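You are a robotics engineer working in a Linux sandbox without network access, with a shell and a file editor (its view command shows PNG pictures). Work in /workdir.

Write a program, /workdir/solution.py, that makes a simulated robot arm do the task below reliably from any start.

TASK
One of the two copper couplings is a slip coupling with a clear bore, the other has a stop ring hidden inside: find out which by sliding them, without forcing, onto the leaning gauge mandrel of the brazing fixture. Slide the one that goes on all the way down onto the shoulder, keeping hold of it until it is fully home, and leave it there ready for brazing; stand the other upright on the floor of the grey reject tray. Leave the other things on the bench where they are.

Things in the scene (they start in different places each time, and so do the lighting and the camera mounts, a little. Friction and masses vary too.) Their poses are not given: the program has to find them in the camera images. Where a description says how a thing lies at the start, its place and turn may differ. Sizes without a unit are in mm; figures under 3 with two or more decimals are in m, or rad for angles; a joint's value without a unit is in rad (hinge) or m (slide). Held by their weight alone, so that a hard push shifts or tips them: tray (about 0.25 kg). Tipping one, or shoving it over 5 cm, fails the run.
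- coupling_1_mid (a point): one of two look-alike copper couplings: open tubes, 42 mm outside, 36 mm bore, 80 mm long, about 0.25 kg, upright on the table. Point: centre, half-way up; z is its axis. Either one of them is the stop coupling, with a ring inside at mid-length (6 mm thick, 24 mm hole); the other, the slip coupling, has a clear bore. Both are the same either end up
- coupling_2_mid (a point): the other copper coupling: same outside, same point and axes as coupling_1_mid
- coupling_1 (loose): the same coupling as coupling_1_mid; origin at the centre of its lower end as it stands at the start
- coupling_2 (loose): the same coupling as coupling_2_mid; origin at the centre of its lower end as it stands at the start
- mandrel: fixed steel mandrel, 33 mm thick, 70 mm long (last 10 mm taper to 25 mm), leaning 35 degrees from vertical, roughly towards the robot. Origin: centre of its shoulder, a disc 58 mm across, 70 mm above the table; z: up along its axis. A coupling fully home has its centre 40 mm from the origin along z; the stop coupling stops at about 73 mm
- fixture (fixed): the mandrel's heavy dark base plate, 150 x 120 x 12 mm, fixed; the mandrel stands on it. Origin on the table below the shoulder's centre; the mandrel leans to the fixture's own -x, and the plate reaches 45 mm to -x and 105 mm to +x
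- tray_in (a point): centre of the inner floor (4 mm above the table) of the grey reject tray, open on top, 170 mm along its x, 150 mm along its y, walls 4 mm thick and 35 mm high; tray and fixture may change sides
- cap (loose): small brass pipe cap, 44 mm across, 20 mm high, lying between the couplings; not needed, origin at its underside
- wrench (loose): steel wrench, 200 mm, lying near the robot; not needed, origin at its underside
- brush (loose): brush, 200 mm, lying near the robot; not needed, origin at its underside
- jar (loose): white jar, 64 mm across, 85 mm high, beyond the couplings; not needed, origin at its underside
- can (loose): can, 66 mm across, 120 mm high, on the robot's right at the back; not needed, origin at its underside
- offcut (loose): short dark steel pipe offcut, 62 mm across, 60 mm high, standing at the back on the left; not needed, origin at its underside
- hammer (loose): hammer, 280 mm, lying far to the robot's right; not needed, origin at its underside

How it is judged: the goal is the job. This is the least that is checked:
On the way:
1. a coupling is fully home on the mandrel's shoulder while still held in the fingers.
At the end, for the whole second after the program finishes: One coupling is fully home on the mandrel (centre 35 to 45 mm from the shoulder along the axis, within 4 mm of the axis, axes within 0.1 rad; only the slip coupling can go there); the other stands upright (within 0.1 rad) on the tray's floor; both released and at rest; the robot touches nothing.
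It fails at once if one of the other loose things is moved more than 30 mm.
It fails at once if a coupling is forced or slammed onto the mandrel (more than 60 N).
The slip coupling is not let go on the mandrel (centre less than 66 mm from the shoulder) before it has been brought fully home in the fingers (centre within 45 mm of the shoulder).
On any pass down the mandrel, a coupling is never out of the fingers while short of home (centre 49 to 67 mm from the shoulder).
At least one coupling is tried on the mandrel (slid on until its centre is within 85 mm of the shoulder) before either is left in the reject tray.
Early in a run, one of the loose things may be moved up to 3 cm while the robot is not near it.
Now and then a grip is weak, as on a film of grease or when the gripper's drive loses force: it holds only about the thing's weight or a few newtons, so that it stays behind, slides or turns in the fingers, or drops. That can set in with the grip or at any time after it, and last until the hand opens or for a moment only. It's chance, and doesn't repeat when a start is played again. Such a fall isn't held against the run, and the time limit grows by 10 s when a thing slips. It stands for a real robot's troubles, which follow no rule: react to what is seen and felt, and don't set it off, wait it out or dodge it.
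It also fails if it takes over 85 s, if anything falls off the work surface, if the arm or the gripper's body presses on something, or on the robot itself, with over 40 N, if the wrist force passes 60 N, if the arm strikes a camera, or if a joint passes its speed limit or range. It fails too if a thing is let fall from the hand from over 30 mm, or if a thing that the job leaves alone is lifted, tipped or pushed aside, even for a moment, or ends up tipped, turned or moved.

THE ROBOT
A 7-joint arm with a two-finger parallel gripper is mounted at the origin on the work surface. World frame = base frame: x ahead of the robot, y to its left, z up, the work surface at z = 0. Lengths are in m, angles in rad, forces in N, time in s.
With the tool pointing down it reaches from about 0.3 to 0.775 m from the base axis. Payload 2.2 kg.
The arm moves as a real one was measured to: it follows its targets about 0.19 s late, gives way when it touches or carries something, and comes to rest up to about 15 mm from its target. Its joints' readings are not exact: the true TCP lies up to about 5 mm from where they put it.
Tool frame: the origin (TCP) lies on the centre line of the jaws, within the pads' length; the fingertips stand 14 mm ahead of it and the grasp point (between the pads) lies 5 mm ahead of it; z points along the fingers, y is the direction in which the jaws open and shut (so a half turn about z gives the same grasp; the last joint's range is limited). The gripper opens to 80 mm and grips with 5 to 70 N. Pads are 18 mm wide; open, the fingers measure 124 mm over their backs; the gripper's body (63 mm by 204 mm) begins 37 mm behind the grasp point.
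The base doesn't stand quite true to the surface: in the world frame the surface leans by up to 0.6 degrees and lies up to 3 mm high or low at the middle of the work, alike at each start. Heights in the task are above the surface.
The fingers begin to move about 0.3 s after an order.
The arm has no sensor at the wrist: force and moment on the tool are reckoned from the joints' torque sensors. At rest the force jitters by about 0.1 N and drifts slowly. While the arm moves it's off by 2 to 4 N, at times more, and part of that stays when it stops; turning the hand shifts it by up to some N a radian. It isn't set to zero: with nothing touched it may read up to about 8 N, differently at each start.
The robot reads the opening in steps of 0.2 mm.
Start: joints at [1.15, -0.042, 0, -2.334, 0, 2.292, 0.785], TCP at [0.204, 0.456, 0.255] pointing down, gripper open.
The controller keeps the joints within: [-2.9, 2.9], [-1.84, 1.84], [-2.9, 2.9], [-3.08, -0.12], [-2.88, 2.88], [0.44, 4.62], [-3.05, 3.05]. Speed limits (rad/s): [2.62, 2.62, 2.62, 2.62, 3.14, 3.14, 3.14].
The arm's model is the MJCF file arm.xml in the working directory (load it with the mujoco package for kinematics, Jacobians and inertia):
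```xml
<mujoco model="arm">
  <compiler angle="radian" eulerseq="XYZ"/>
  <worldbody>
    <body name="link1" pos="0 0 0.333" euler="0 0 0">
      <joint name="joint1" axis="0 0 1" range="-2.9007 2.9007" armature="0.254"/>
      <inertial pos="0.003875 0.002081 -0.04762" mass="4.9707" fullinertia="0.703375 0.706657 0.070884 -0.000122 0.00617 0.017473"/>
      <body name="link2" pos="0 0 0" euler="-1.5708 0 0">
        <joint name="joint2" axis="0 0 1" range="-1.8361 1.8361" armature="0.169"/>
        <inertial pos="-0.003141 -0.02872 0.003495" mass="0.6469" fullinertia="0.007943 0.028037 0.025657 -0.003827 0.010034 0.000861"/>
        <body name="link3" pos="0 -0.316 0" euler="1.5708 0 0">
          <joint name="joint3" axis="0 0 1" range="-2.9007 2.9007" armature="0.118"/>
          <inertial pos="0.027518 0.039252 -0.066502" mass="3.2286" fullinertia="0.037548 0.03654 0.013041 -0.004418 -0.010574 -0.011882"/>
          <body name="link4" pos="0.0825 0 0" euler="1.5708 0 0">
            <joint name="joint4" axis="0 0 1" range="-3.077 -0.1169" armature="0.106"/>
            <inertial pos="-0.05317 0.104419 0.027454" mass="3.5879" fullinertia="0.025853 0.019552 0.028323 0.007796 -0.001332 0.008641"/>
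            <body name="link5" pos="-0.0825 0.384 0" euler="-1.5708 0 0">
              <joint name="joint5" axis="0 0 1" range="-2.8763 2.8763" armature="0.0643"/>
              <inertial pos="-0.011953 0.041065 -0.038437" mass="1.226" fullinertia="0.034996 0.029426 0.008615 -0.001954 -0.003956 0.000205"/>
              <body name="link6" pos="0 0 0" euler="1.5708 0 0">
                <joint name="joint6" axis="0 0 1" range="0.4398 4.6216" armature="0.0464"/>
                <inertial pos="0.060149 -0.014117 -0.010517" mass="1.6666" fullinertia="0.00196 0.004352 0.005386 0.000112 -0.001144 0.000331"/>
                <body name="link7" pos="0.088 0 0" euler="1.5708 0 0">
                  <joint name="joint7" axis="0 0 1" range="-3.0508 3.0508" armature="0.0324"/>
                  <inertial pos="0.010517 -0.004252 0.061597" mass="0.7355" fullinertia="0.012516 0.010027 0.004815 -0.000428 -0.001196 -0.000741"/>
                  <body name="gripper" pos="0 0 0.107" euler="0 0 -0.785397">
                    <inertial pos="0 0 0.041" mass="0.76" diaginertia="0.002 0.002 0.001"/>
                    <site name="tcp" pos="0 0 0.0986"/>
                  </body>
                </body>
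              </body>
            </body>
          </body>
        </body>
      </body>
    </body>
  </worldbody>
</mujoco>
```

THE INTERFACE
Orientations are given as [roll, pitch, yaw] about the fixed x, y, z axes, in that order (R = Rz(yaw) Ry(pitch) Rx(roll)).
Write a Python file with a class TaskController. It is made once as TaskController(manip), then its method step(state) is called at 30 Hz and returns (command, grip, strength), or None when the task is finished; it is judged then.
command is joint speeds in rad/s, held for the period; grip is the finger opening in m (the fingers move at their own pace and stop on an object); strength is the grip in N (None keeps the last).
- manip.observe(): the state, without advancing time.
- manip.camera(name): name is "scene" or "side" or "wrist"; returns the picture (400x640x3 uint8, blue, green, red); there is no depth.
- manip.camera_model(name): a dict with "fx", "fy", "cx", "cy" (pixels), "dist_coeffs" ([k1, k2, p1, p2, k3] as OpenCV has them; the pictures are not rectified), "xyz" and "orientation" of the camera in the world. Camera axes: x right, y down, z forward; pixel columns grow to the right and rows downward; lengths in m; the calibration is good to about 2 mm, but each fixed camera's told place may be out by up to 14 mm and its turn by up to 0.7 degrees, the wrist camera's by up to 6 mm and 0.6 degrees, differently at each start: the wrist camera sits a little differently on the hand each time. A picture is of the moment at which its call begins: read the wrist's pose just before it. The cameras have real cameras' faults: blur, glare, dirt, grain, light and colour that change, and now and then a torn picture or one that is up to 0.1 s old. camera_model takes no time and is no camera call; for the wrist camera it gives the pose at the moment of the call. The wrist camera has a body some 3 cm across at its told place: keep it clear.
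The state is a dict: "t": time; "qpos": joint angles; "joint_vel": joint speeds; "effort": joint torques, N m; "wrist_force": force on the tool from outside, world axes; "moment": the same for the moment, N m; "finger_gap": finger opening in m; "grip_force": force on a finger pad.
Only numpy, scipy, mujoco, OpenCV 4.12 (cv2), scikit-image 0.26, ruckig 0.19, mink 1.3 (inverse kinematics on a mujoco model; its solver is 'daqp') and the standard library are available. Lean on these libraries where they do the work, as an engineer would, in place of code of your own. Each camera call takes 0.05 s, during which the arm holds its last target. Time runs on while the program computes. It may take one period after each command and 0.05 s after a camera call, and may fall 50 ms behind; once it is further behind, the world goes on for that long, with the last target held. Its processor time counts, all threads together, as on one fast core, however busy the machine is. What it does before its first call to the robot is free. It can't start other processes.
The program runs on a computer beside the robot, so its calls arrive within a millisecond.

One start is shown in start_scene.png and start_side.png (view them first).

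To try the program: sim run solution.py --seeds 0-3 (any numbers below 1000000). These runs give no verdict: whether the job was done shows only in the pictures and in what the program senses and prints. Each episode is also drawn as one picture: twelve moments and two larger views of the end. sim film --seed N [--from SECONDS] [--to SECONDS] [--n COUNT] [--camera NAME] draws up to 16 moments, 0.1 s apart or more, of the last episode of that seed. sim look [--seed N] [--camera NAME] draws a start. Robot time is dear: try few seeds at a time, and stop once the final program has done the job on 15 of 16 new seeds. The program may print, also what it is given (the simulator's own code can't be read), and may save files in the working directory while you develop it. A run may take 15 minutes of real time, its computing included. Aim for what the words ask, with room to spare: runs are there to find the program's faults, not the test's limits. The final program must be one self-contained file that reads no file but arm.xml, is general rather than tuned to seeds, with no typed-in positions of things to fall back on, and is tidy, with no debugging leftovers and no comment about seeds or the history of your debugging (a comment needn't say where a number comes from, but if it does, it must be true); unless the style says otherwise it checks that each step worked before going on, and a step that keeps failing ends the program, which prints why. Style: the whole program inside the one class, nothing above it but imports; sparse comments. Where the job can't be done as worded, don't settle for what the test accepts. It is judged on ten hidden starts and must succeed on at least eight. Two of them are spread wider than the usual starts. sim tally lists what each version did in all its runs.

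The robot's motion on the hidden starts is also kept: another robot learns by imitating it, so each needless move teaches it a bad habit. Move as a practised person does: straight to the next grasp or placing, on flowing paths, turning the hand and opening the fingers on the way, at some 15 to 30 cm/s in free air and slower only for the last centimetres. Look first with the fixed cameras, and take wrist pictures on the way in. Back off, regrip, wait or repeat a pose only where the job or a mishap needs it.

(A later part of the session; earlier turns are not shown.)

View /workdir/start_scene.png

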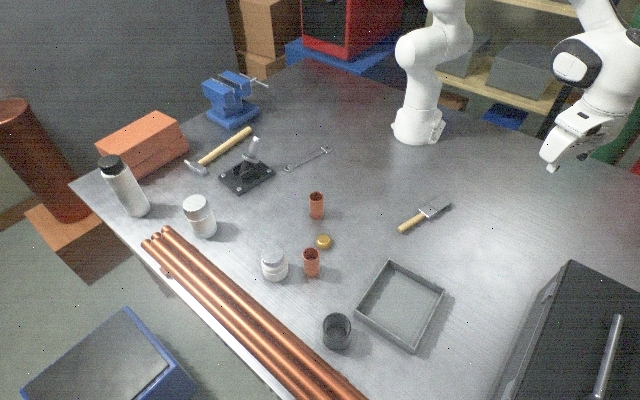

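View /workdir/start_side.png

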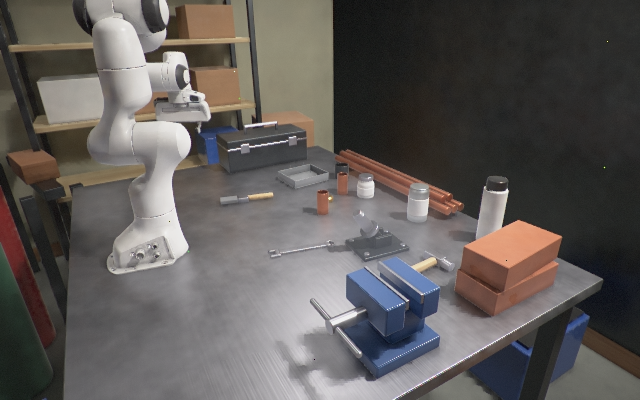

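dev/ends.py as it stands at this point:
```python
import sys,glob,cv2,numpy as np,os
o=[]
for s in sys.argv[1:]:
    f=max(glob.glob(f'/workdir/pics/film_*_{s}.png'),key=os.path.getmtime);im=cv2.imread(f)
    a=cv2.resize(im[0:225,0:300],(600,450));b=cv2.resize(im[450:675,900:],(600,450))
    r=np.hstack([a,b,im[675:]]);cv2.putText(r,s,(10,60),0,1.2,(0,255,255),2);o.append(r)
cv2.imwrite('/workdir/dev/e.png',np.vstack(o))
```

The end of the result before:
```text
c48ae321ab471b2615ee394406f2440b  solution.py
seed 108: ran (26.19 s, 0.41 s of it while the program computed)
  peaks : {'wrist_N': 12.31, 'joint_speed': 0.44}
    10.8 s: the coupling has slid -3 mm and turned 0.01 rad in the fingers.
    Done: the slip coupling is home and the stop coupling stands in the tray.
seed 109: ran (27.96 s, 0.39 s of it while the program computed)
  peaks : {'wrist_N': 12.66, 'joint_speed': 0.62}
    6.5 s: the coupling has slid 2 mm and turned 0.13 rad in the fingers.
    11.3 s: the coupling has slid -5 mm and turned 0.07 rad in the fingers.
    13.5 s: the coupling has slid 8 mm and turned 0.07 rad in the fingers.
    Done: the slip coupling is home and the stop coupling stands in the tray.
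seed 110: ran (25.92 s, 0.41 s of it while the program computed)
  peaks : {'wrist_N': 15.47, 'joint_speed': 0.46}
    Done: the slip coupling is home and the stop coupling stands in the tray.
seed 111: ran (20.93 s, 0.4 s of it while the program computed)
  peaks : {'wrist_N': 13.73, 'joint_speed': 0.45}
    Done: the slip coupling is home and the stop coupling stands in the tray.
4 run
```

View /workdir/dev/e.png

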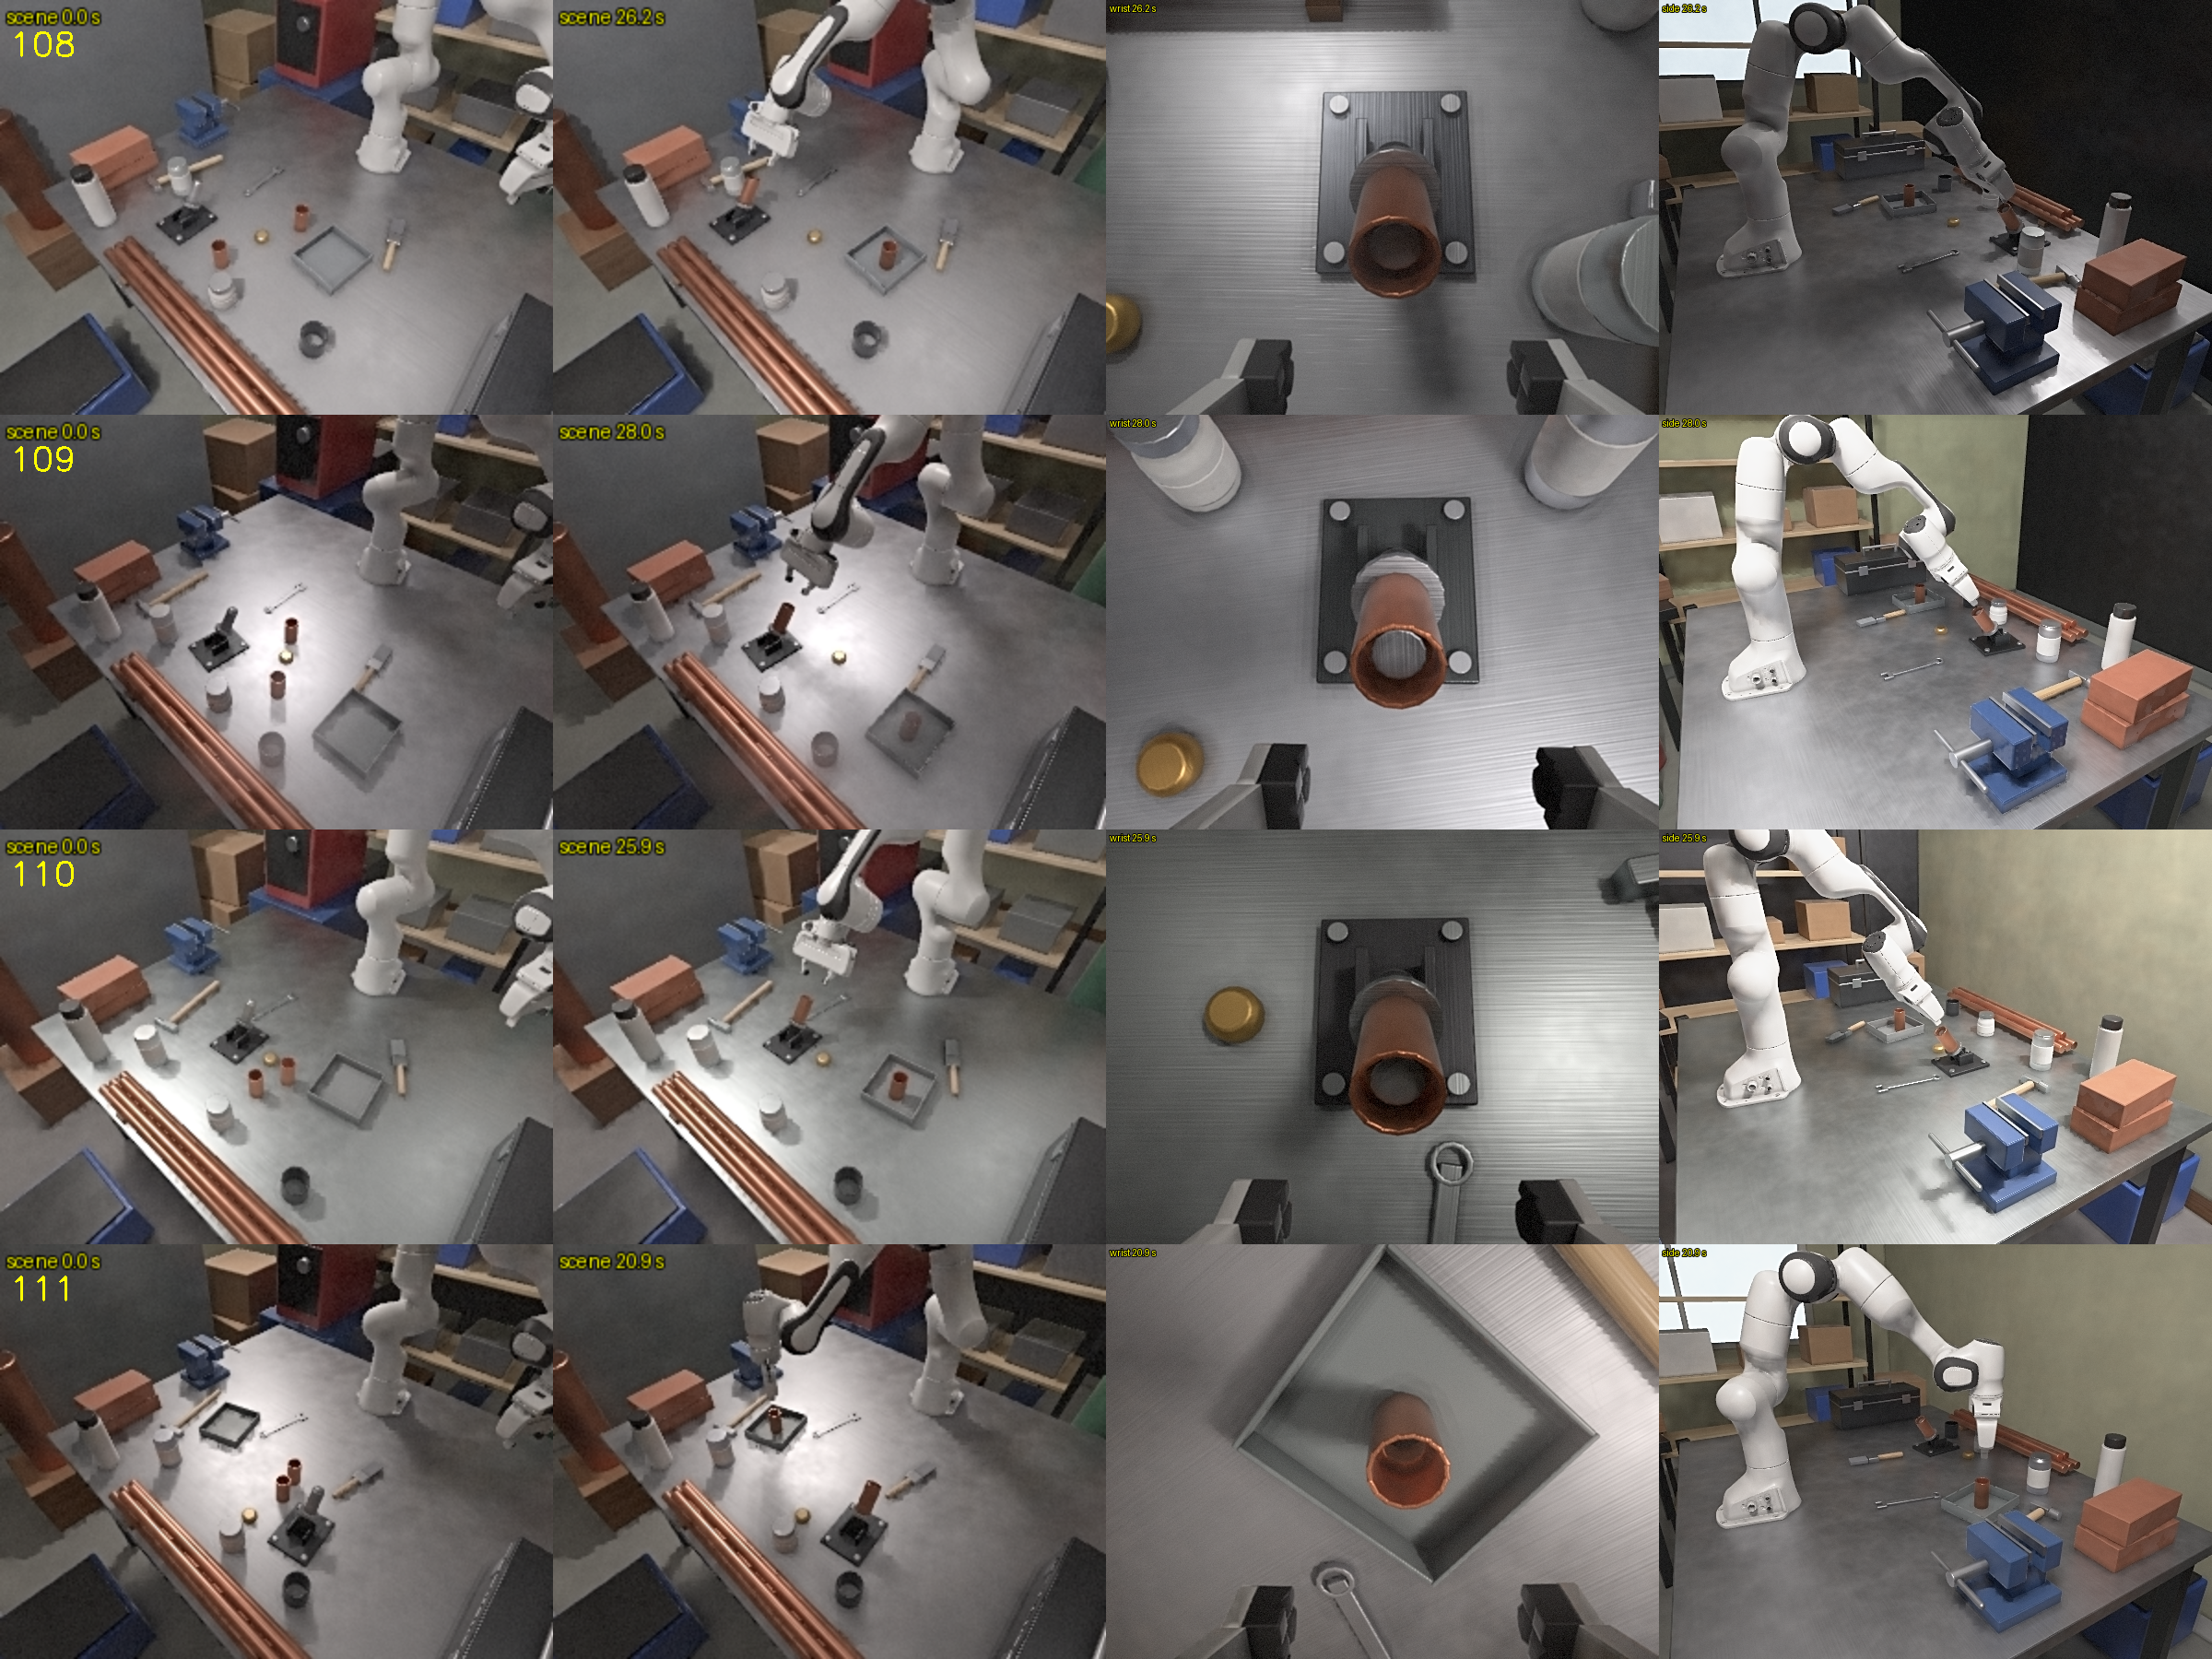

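```bash
cd /workdir && sim run solution.py --seeds 112-115 | grep -v 'drawn\|printed:' | sed 's/(forces smoothed.*limit)//'; python dev/ends.py 112 113 114 115
```

View /workdir/dev/e.png

```text
seed 112: ran (21.07 s, 0.42 s of it while the program computed)
  peaks : {'wrist_N': 11.29, 'joint_speed': 0.45}
    Done: the slip coupling is home and the stop coupling stands in the tray.
seed 113: ran (20.71 s, 0.42 s of it while the program computed)
  peaks : {'wrist_N': 14.12, 'joint_speed': 0.44}
    Done: the slip coupling is home and the stop coupling stands in the tray.
seed 114: ran (21.32 s, 0.42 s of it while the program computed)
  peaks : {'wrist_N': 12.02, 'joint_speed': 0.44}
    Done: the slip coupling is home and the stop coupling stands in the tray.
seed 115: ran (20.9 s, 0.45 s of it while the program computed)
  peaks : {'wrist_N': 12.62, 'joint_speed': 0.46}
    Done: the slip coupling is home and the stop coupling stands in the tray.
4 run
```

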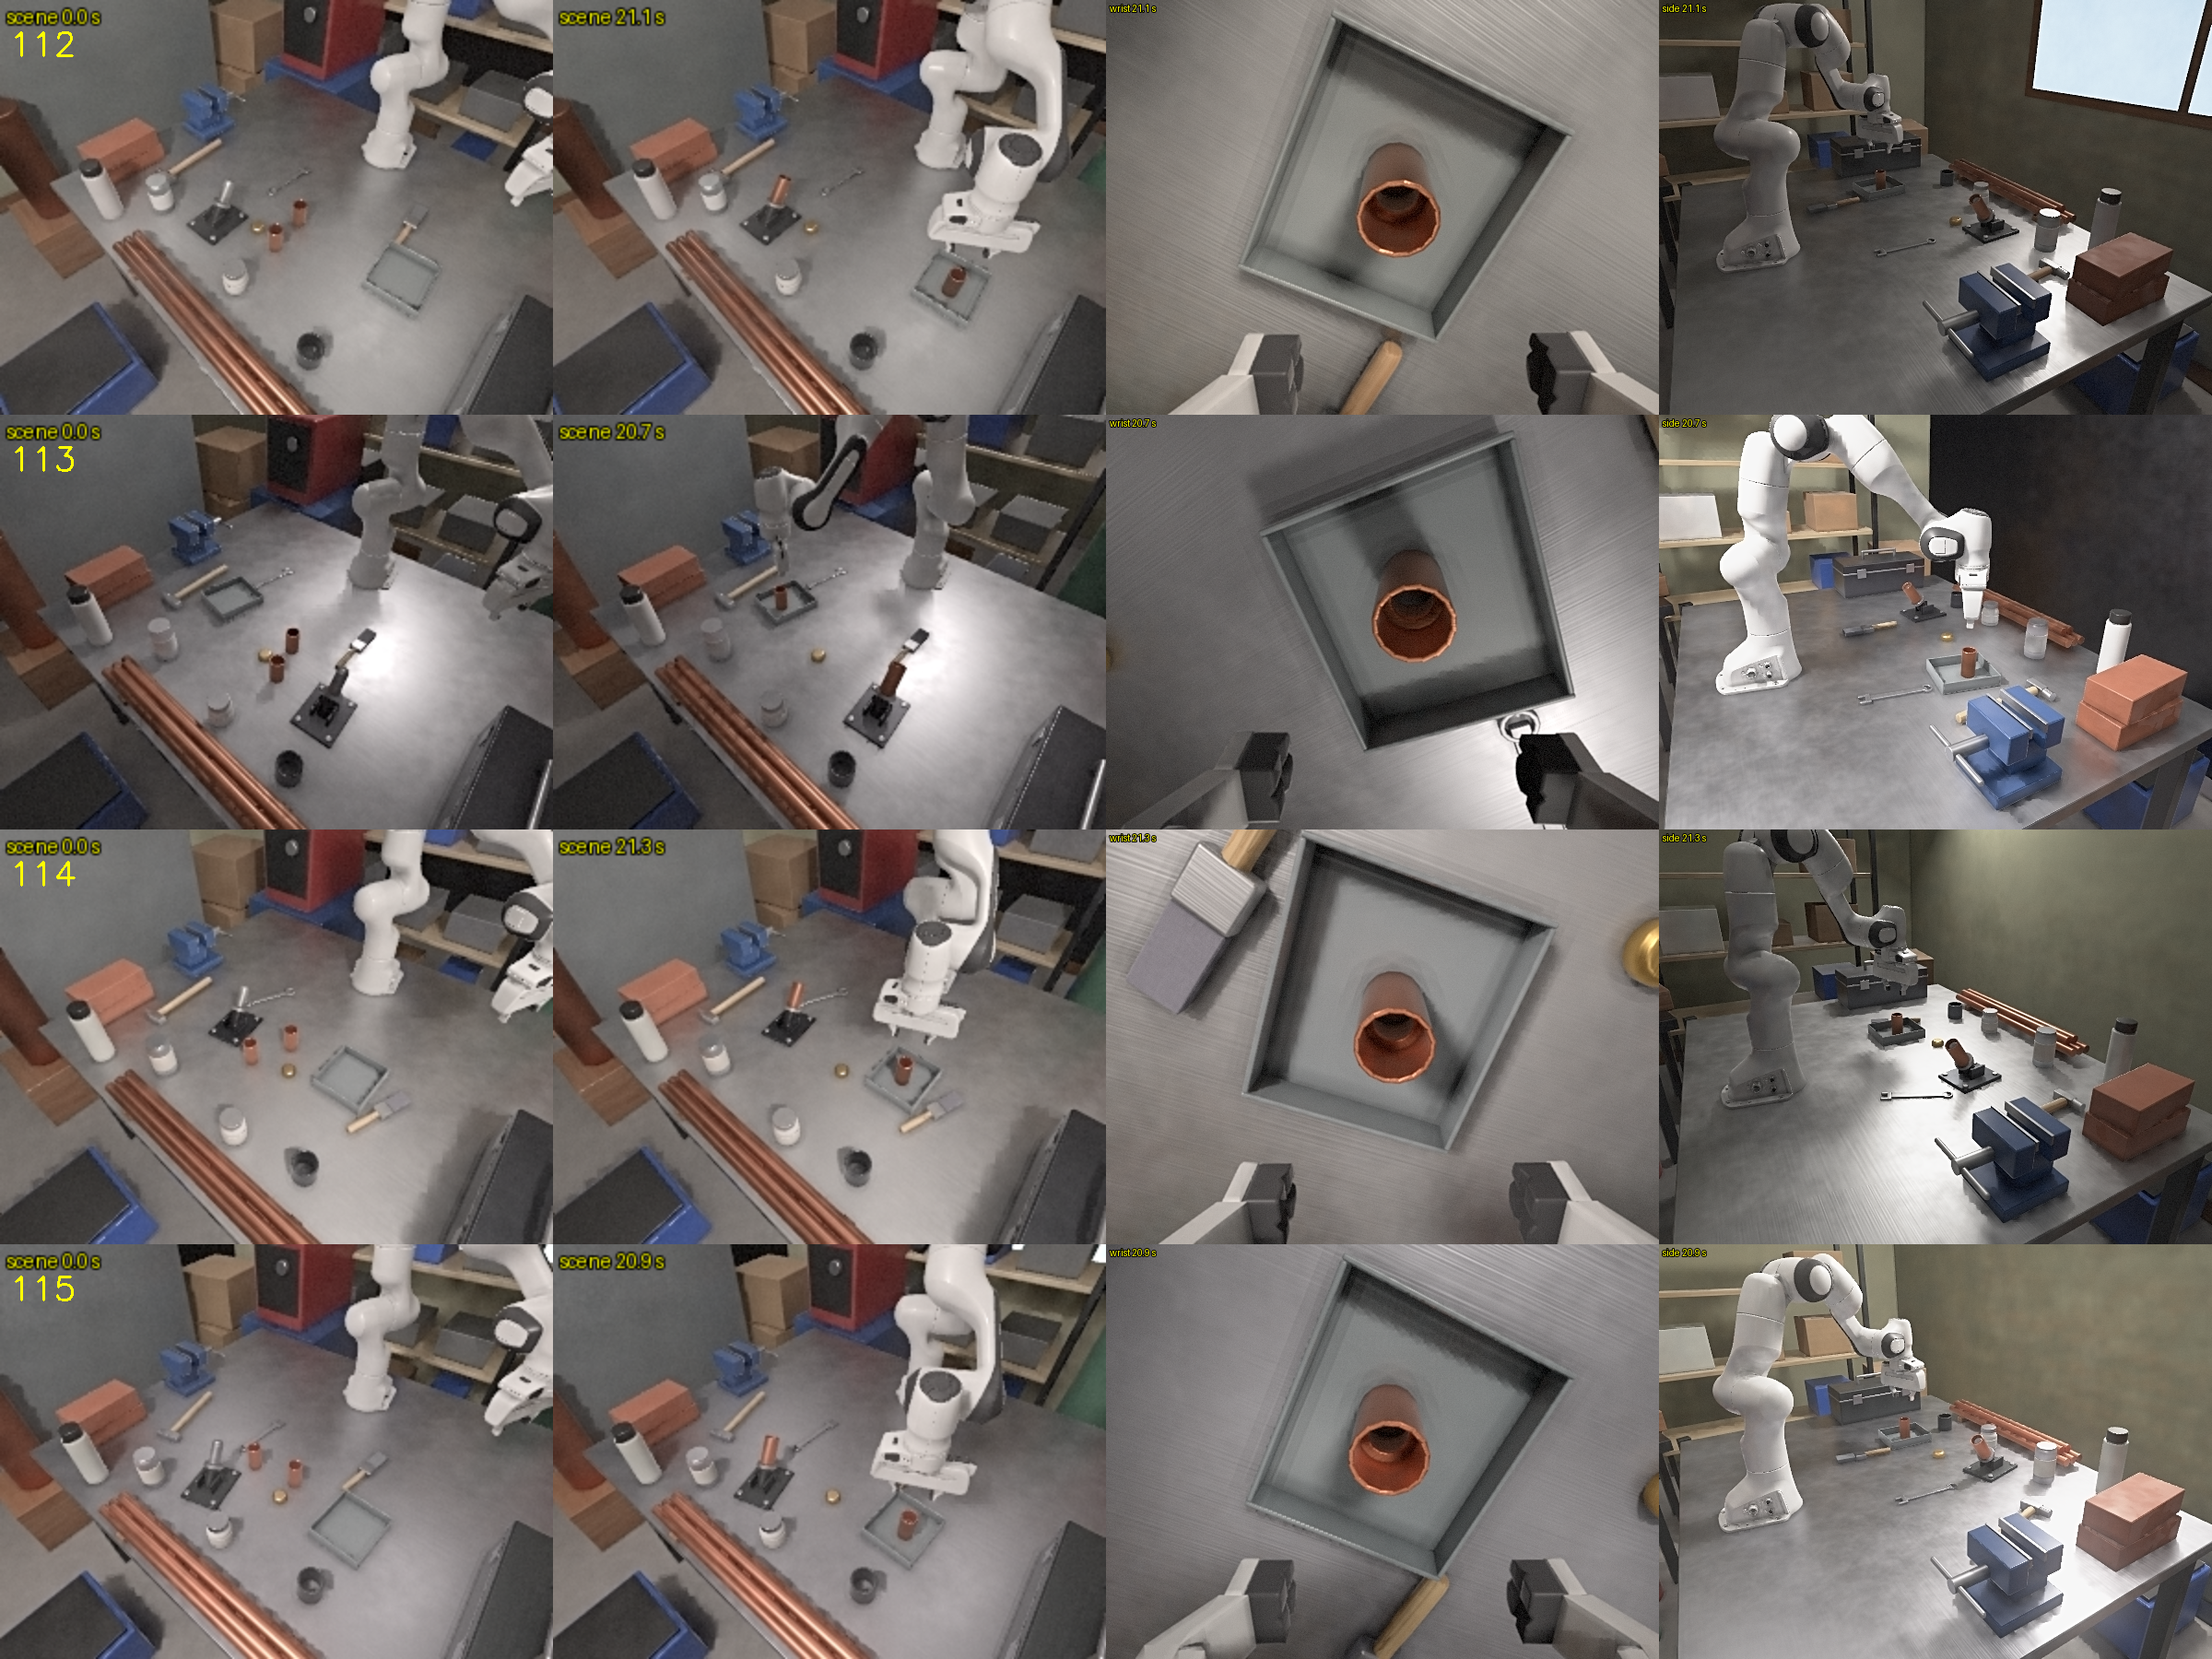

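```bash
cd /workdir && sim run solution.py --seeds 116-119 | grep -v 'drawn\|printed:' | sed 's/(forces smoothed.*limit)//'; python dev/ends.py 116 117 118 119
```

View /workdir/dev/e.png

```text
seed 116: ran (20.57 s, 0.4 s of it while the program computed)
  peaks : {'wrist_N': 12.65, 'joint_speed': 0.42}
    Done: the slip coupling is home and the stop coupling stands in the tray.
seed 117: ran (28.8 s, 0.4 s of it while the program computed)
  peaks : {'wrist_N': 14.79, 'joint_speed': 0.41}
    Done: the slip coupling is home and the stop coupling stands in the tray.
seed 118: ran (27.79 s, 0.42 s of it while the program computed)
  peaks : {'wrist_N': 12.74, 'joint_speed': 0.43}
    Done: the slip coupling is home and the stop coupling stands in the tray.
seed 119: ran (28.17 s, 0.42 s of it while the program computed)
  peaks : {'wrist_N': 14.81, 'joint_speed': 0.44}
    7.6 s: the coupling has slid -8 mm and turned 0.09 rad in the fingers.
    Done: the slip coupling is home and the stop coupling stands in the tray.
4 run
```

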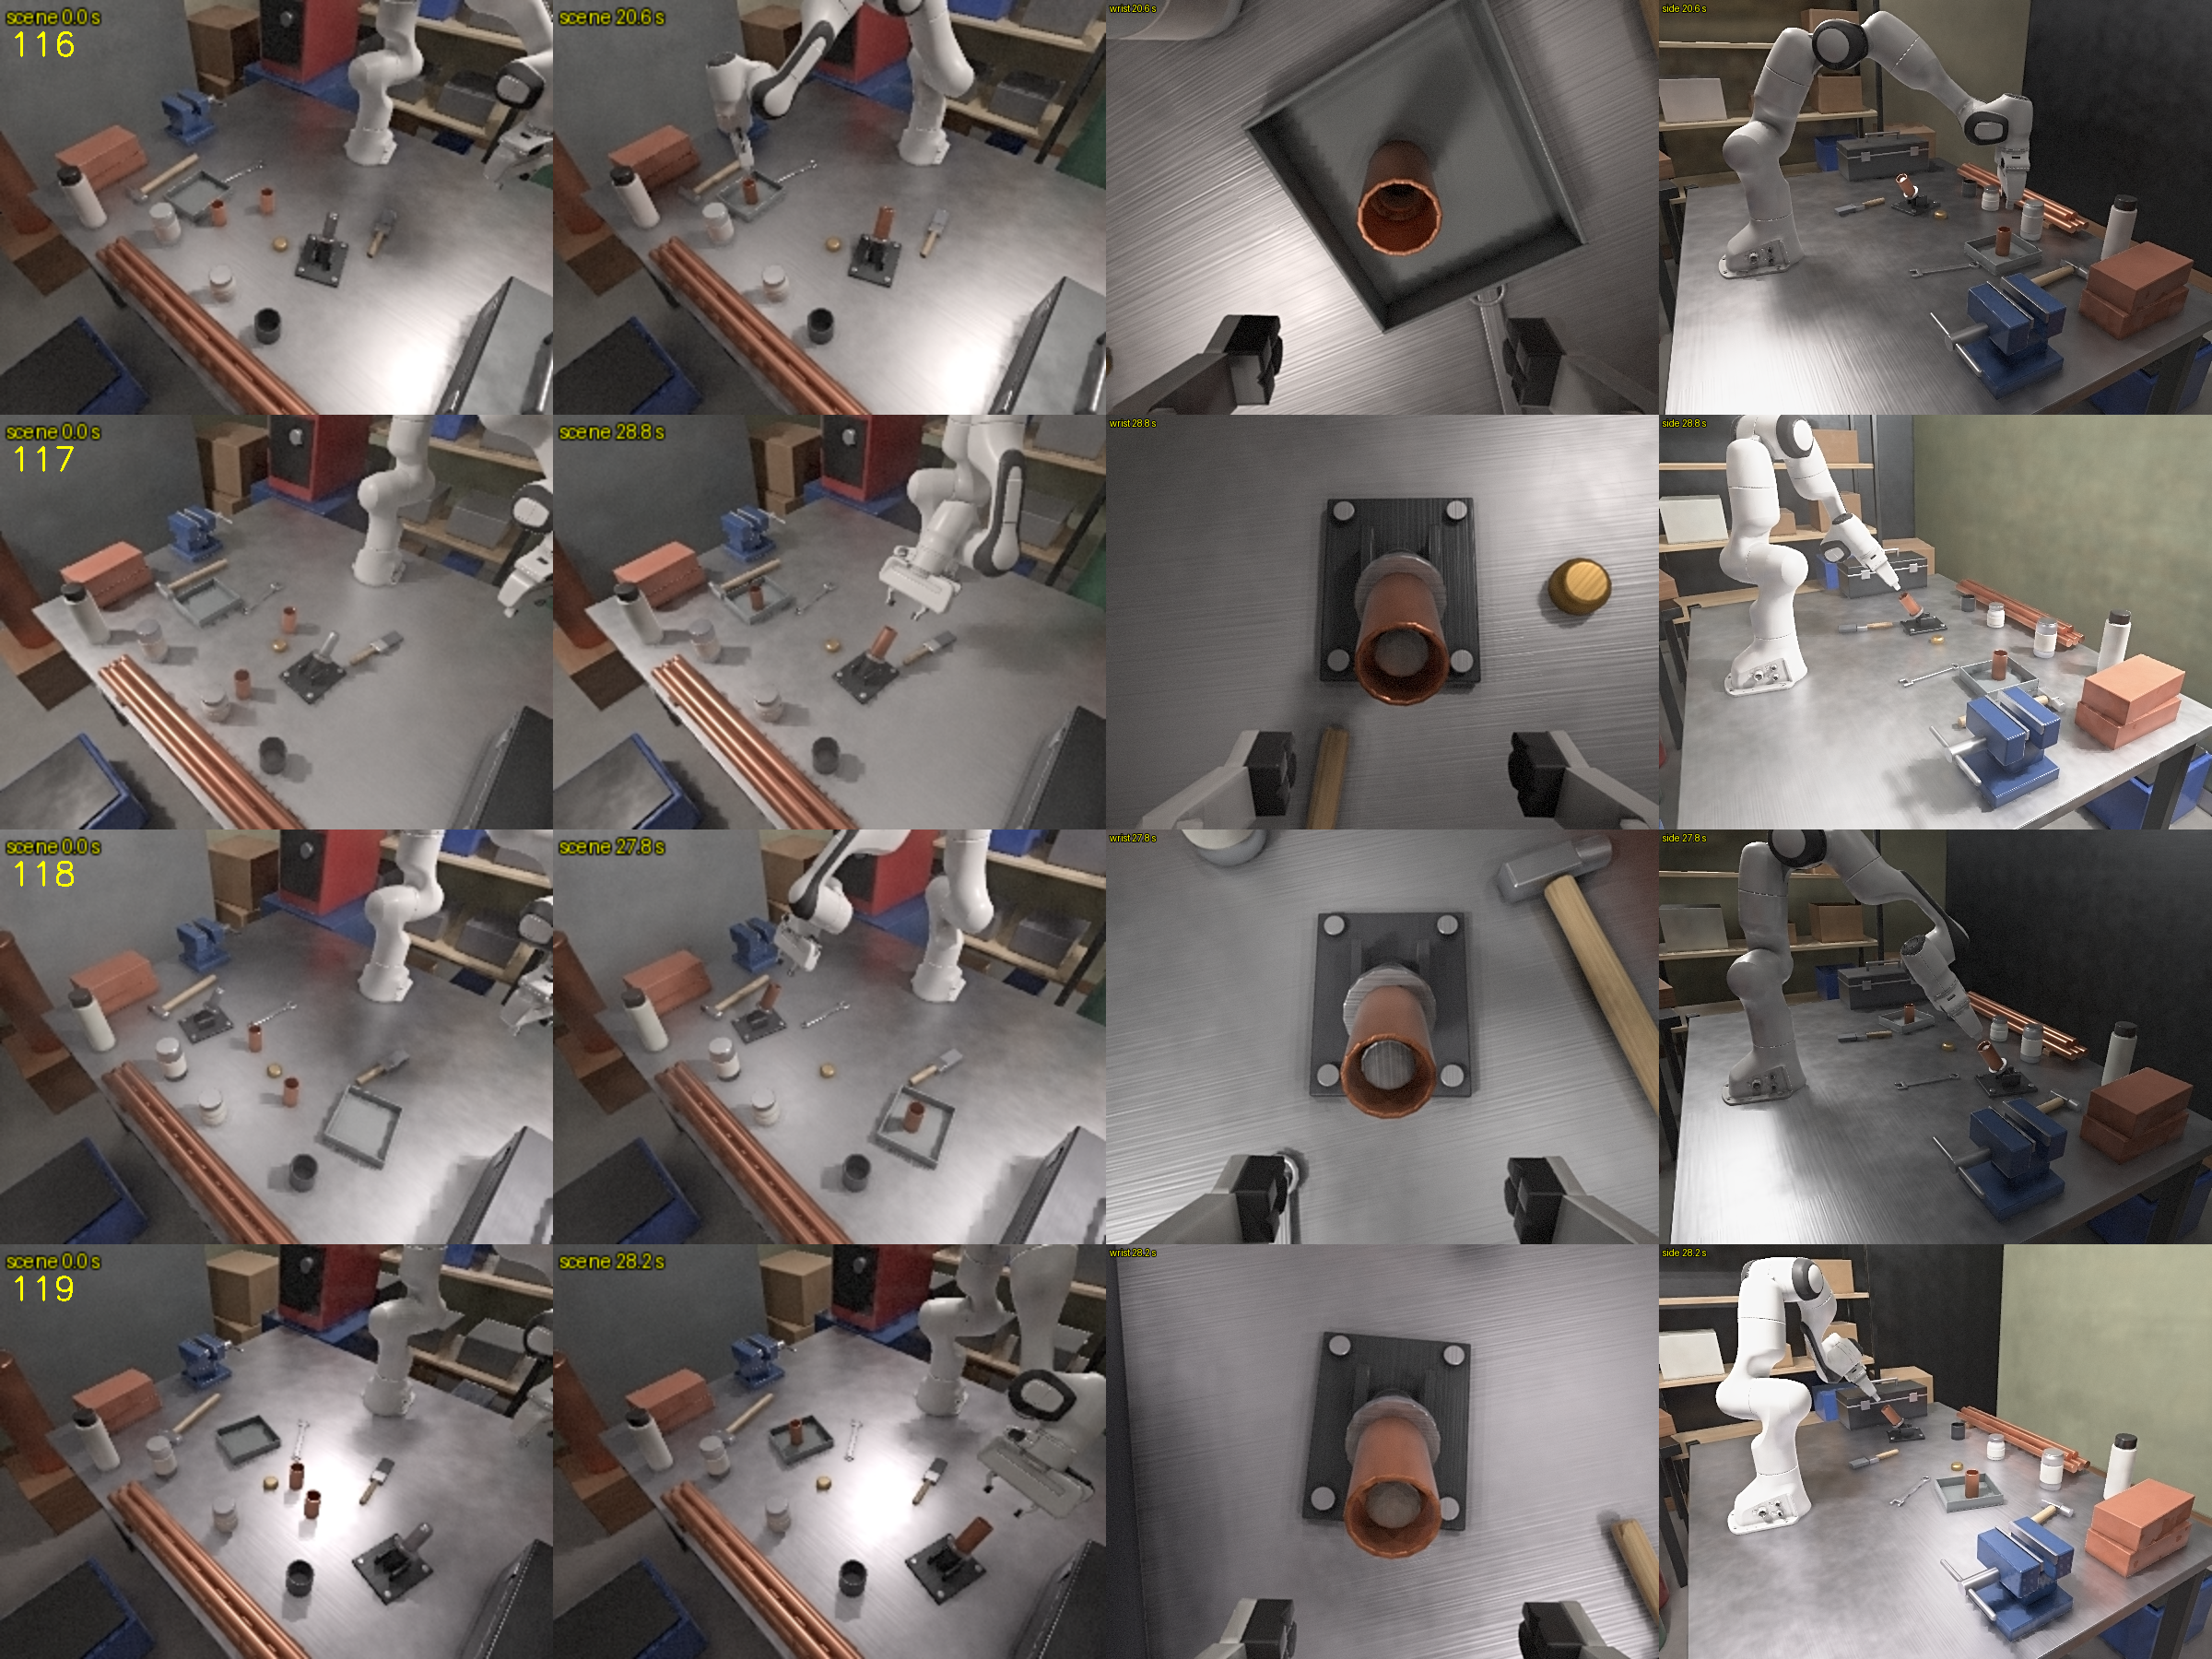

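```bash
cd /workdir && sim run solution.py --seeds 120-123 | grep -v 'drawn\|printed:' | sed 's/(forces smoothed.*limit)//'; python dev/ends.py 120 121 122 123; sim tally; md5sum solution.py; grep -n 'print(\|#' solution.py | grep -v -- '----'
```

View /workdir/dev/e.png

```text
seed 120: ran (20.69 s, 0.44 s of it while the program computed)
  peaks : {'wrist_N': 11.19, 'joint_speed': 0.44}
    9.9 s: the coupling has slid -7 mm and turned 0.09 rad in the fingers.
    Done: the slip coupling is home and the stop coupling stands in the tray.
seed 121: ran (20.61 s, 0.39 s of it while the program computed)
  peaks : {'wrist_N': 14.58, 'joint_speed': 0.44}
    Done: the slip coupling is home and the stop coupling stands in the tray.
seed 122: ran (27.67 s, 0.42 s of it while the program computed)
  peaks : {'wrist_N': 11.84, 'joint_speed': 0.44}
    8.9 s: the coupling has slid -2 mm and turned 0.09 rad in the fingers.
    Done: the slip coupling is home and the stop coupling stands in the tray.
seed 123: ran (21.98 s, 0.43 s of it while the program computed)
  peaks : {'wrist_N': 15.76, 'joint_speed': 0.4}
    Done: the slip coupling is home and the stop coupling stands in the tray.
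4 run
version 1, dev/grab.py: 2 runs, on seeds 0-1; peak wrist force 0 N, highest fall 0 mm, largest shift of a thing to be left alone 0 mm
version 2, dev/grab.py: 64 runs, on seeds 0-63; peak wrist force 0 N, highest fall 0 mm, largest shift of a thing to be left alone 0 mm
version 3, dev/fly.py: 2 runs, on seeds 0-1; peak wrist force 1 N, highest fall 0 mm, largest shift of a thing to be left alone 0 mm
version 4, dev/wrap.py: 21 runs, on seeds 0-1,5,7-8,12,16,18-21,29,46,49,51,104,106; peak wrist force 40 N, highest fall 0 mm, largest shift of a thing to be left alone 0 mm
version 5, dev/drop.py: 8 runs, on seeds 0-5,9,12; peak wrist force 42 N, highest fall 104 mm, largest shift of a thing to be left alone 114 mm
version 6, dev/weak.py: 2 runs, on seeds 16,18; peak wrist force 15 N, highest fall 0 mm, largest shift of a thing to be left alone 0 mm
version 7, dev/weak.py: 2 runs, on seeds 16,18; peak wrist force 18 N, highest fall 2 mm, largest shift of a thing to be left alone 0 mm
version 8, solution.py: 8 runs, on seeds 100-107; peak wrist force 18 N, highest fall 0 mm, largest shift of a thing to be left alone 0 mm
version 9, solution.py as it stands: 16 runs, on seeds 108-123; peak wrist force 16 N, highest fall 0 mm, largest shift of a thing to be left alone 0 mm
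c48ae321ab471b2615ee394406f2440b  solution.py
19:    # A coupling's centre from the shoulder: fully home, on its stop ring, and at the mandrel's tip.
24:    # The arm's impedance and joint friction, fitted to its motion in free air.
28:    # Edges of an open fingertip in the tool frame (mm): ends, polarity, number of samples.
62:                print(f"Stopped: {reason}.")
82:                    print(f"{self.now:.1f} s: {mishap}.")
86:        print("Done: the slip coupling is home and the stop coupling stands in the tray.")
190:            print(f"{self.now:.1f} s: caught {depth * 1000:.0f} mm from the shoulder, backing off.")
221:            print(f"{self.now:.1f} s: the held coupling isn't seen; going by feel.")
235:        # A tilted hand hangs low on one side; that side is kept from the things at the back of the bench.
526:        print("The fingertips can't be made out; going by the wrist camera's told place.")
590:            print(f"{self.now:.1f} s: the coupling has slid {-moved[2] * 1000:.0f} mm "
```

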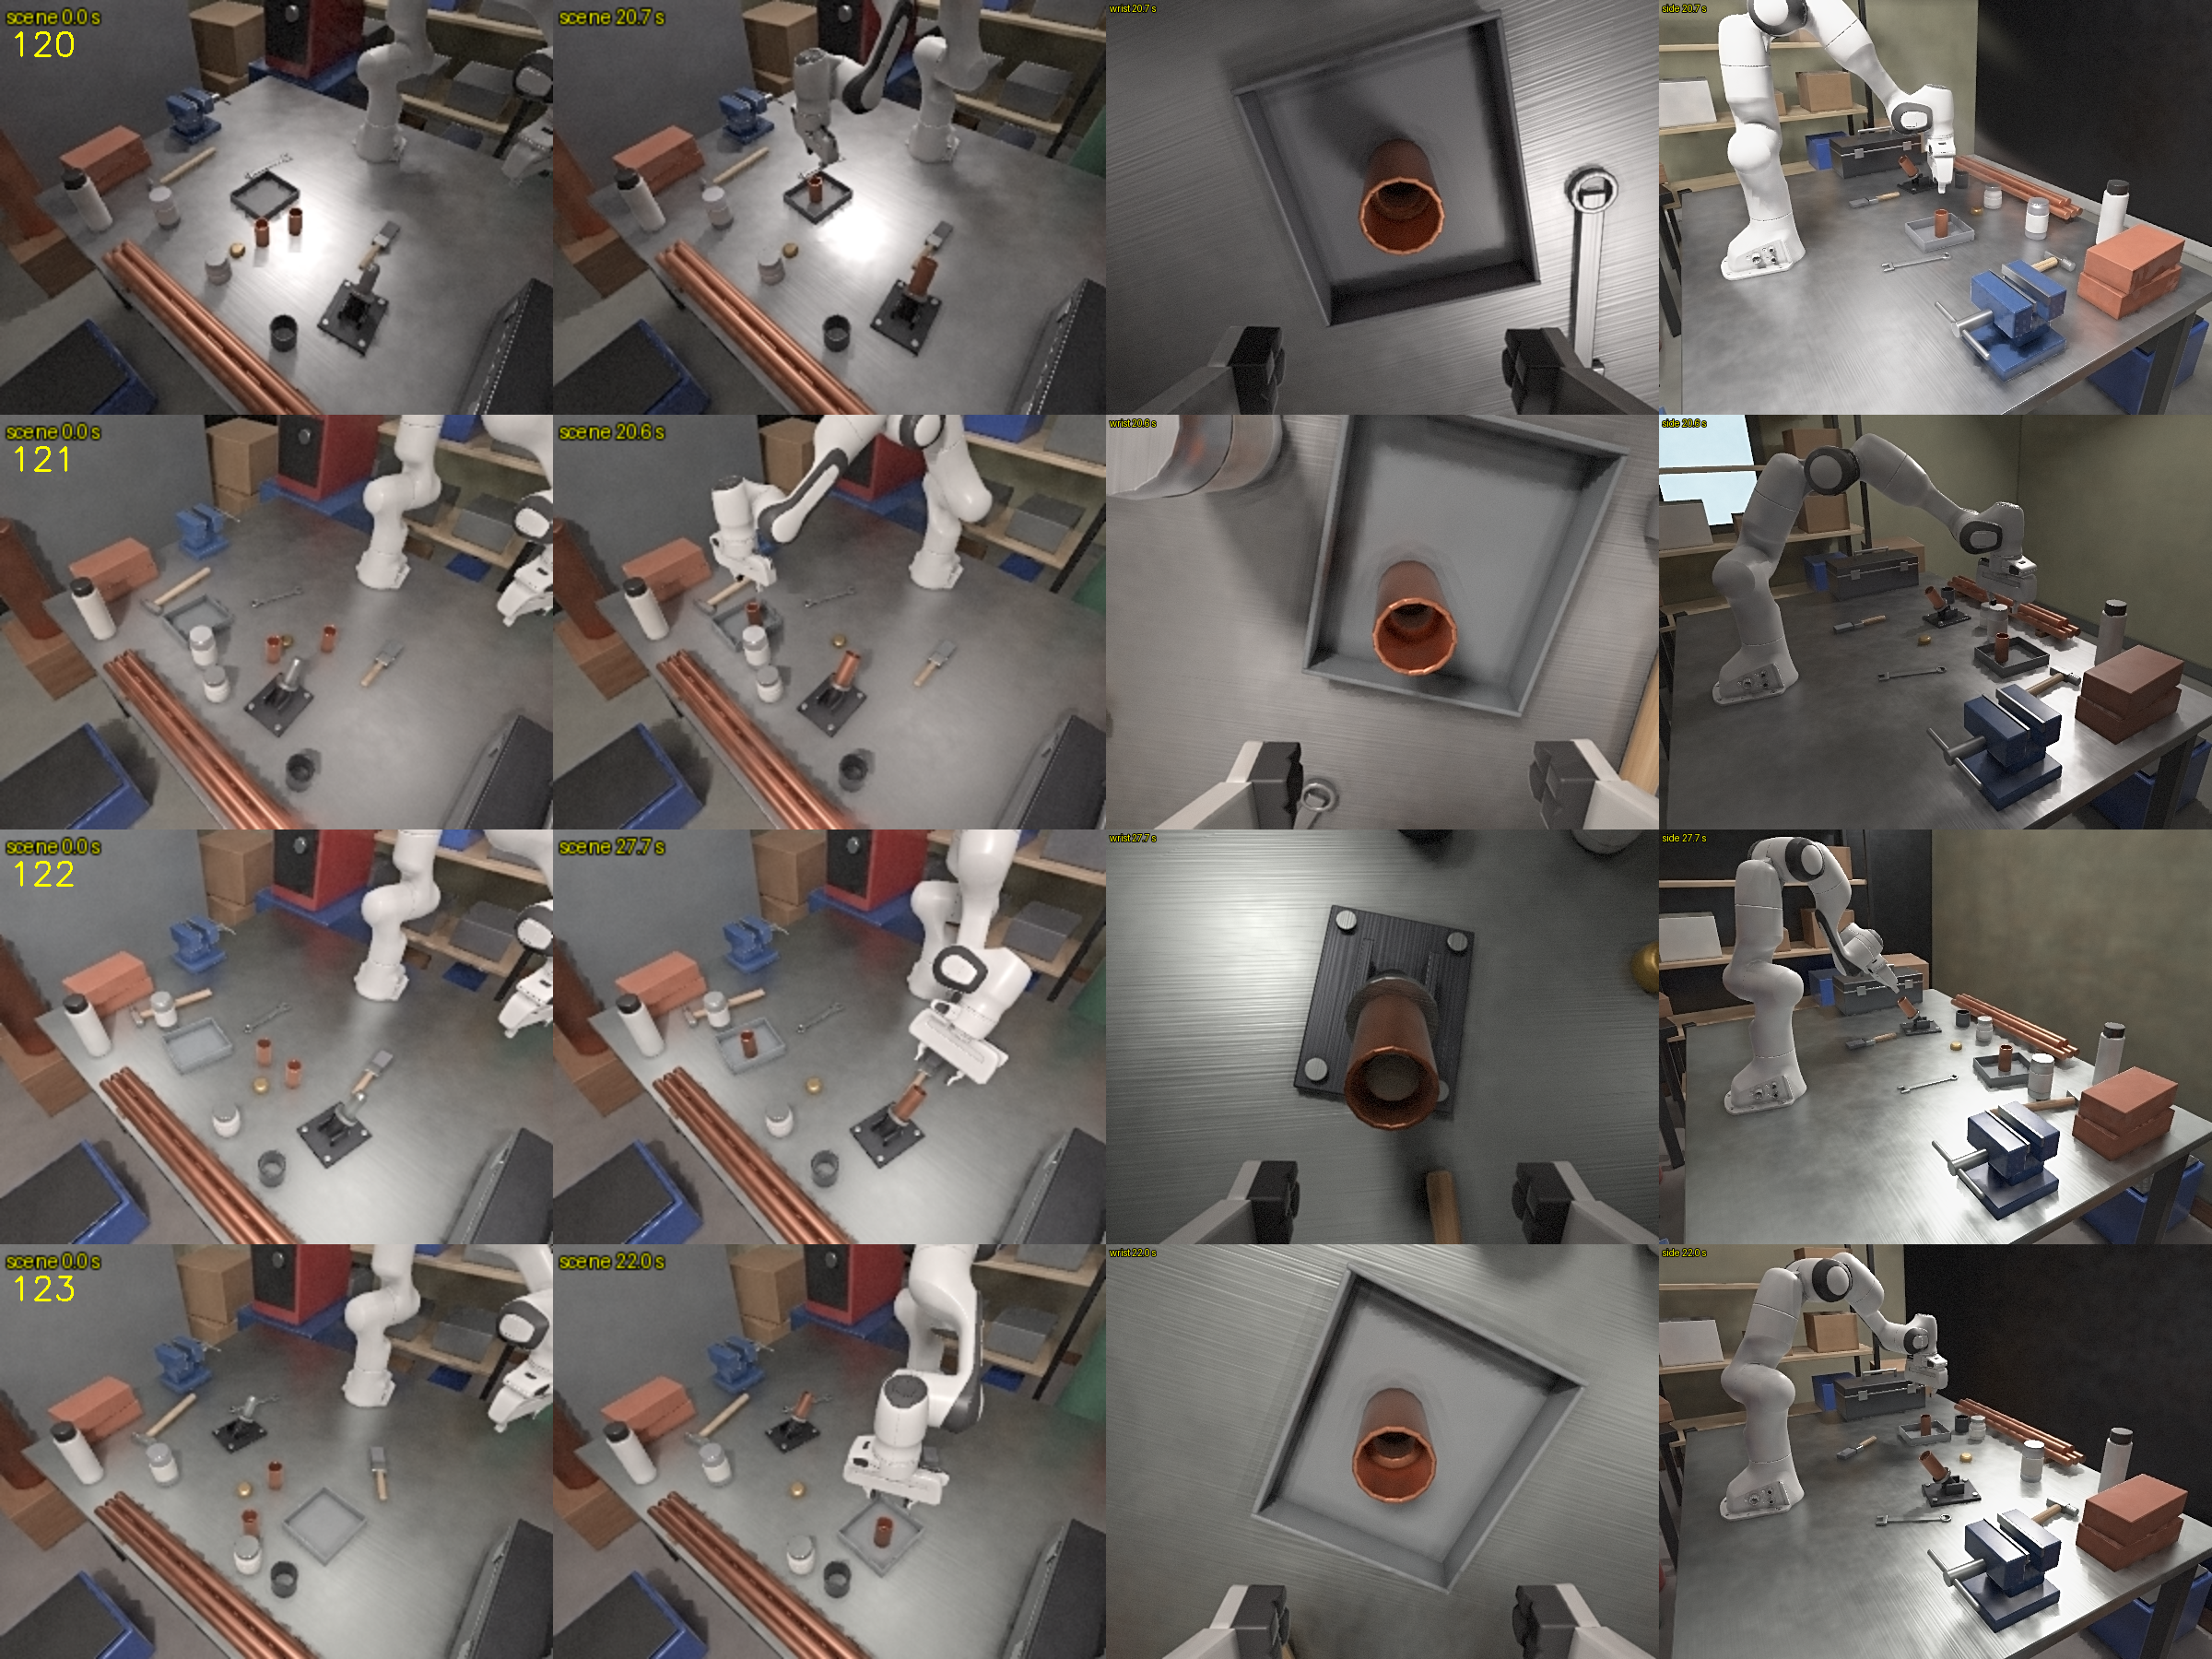

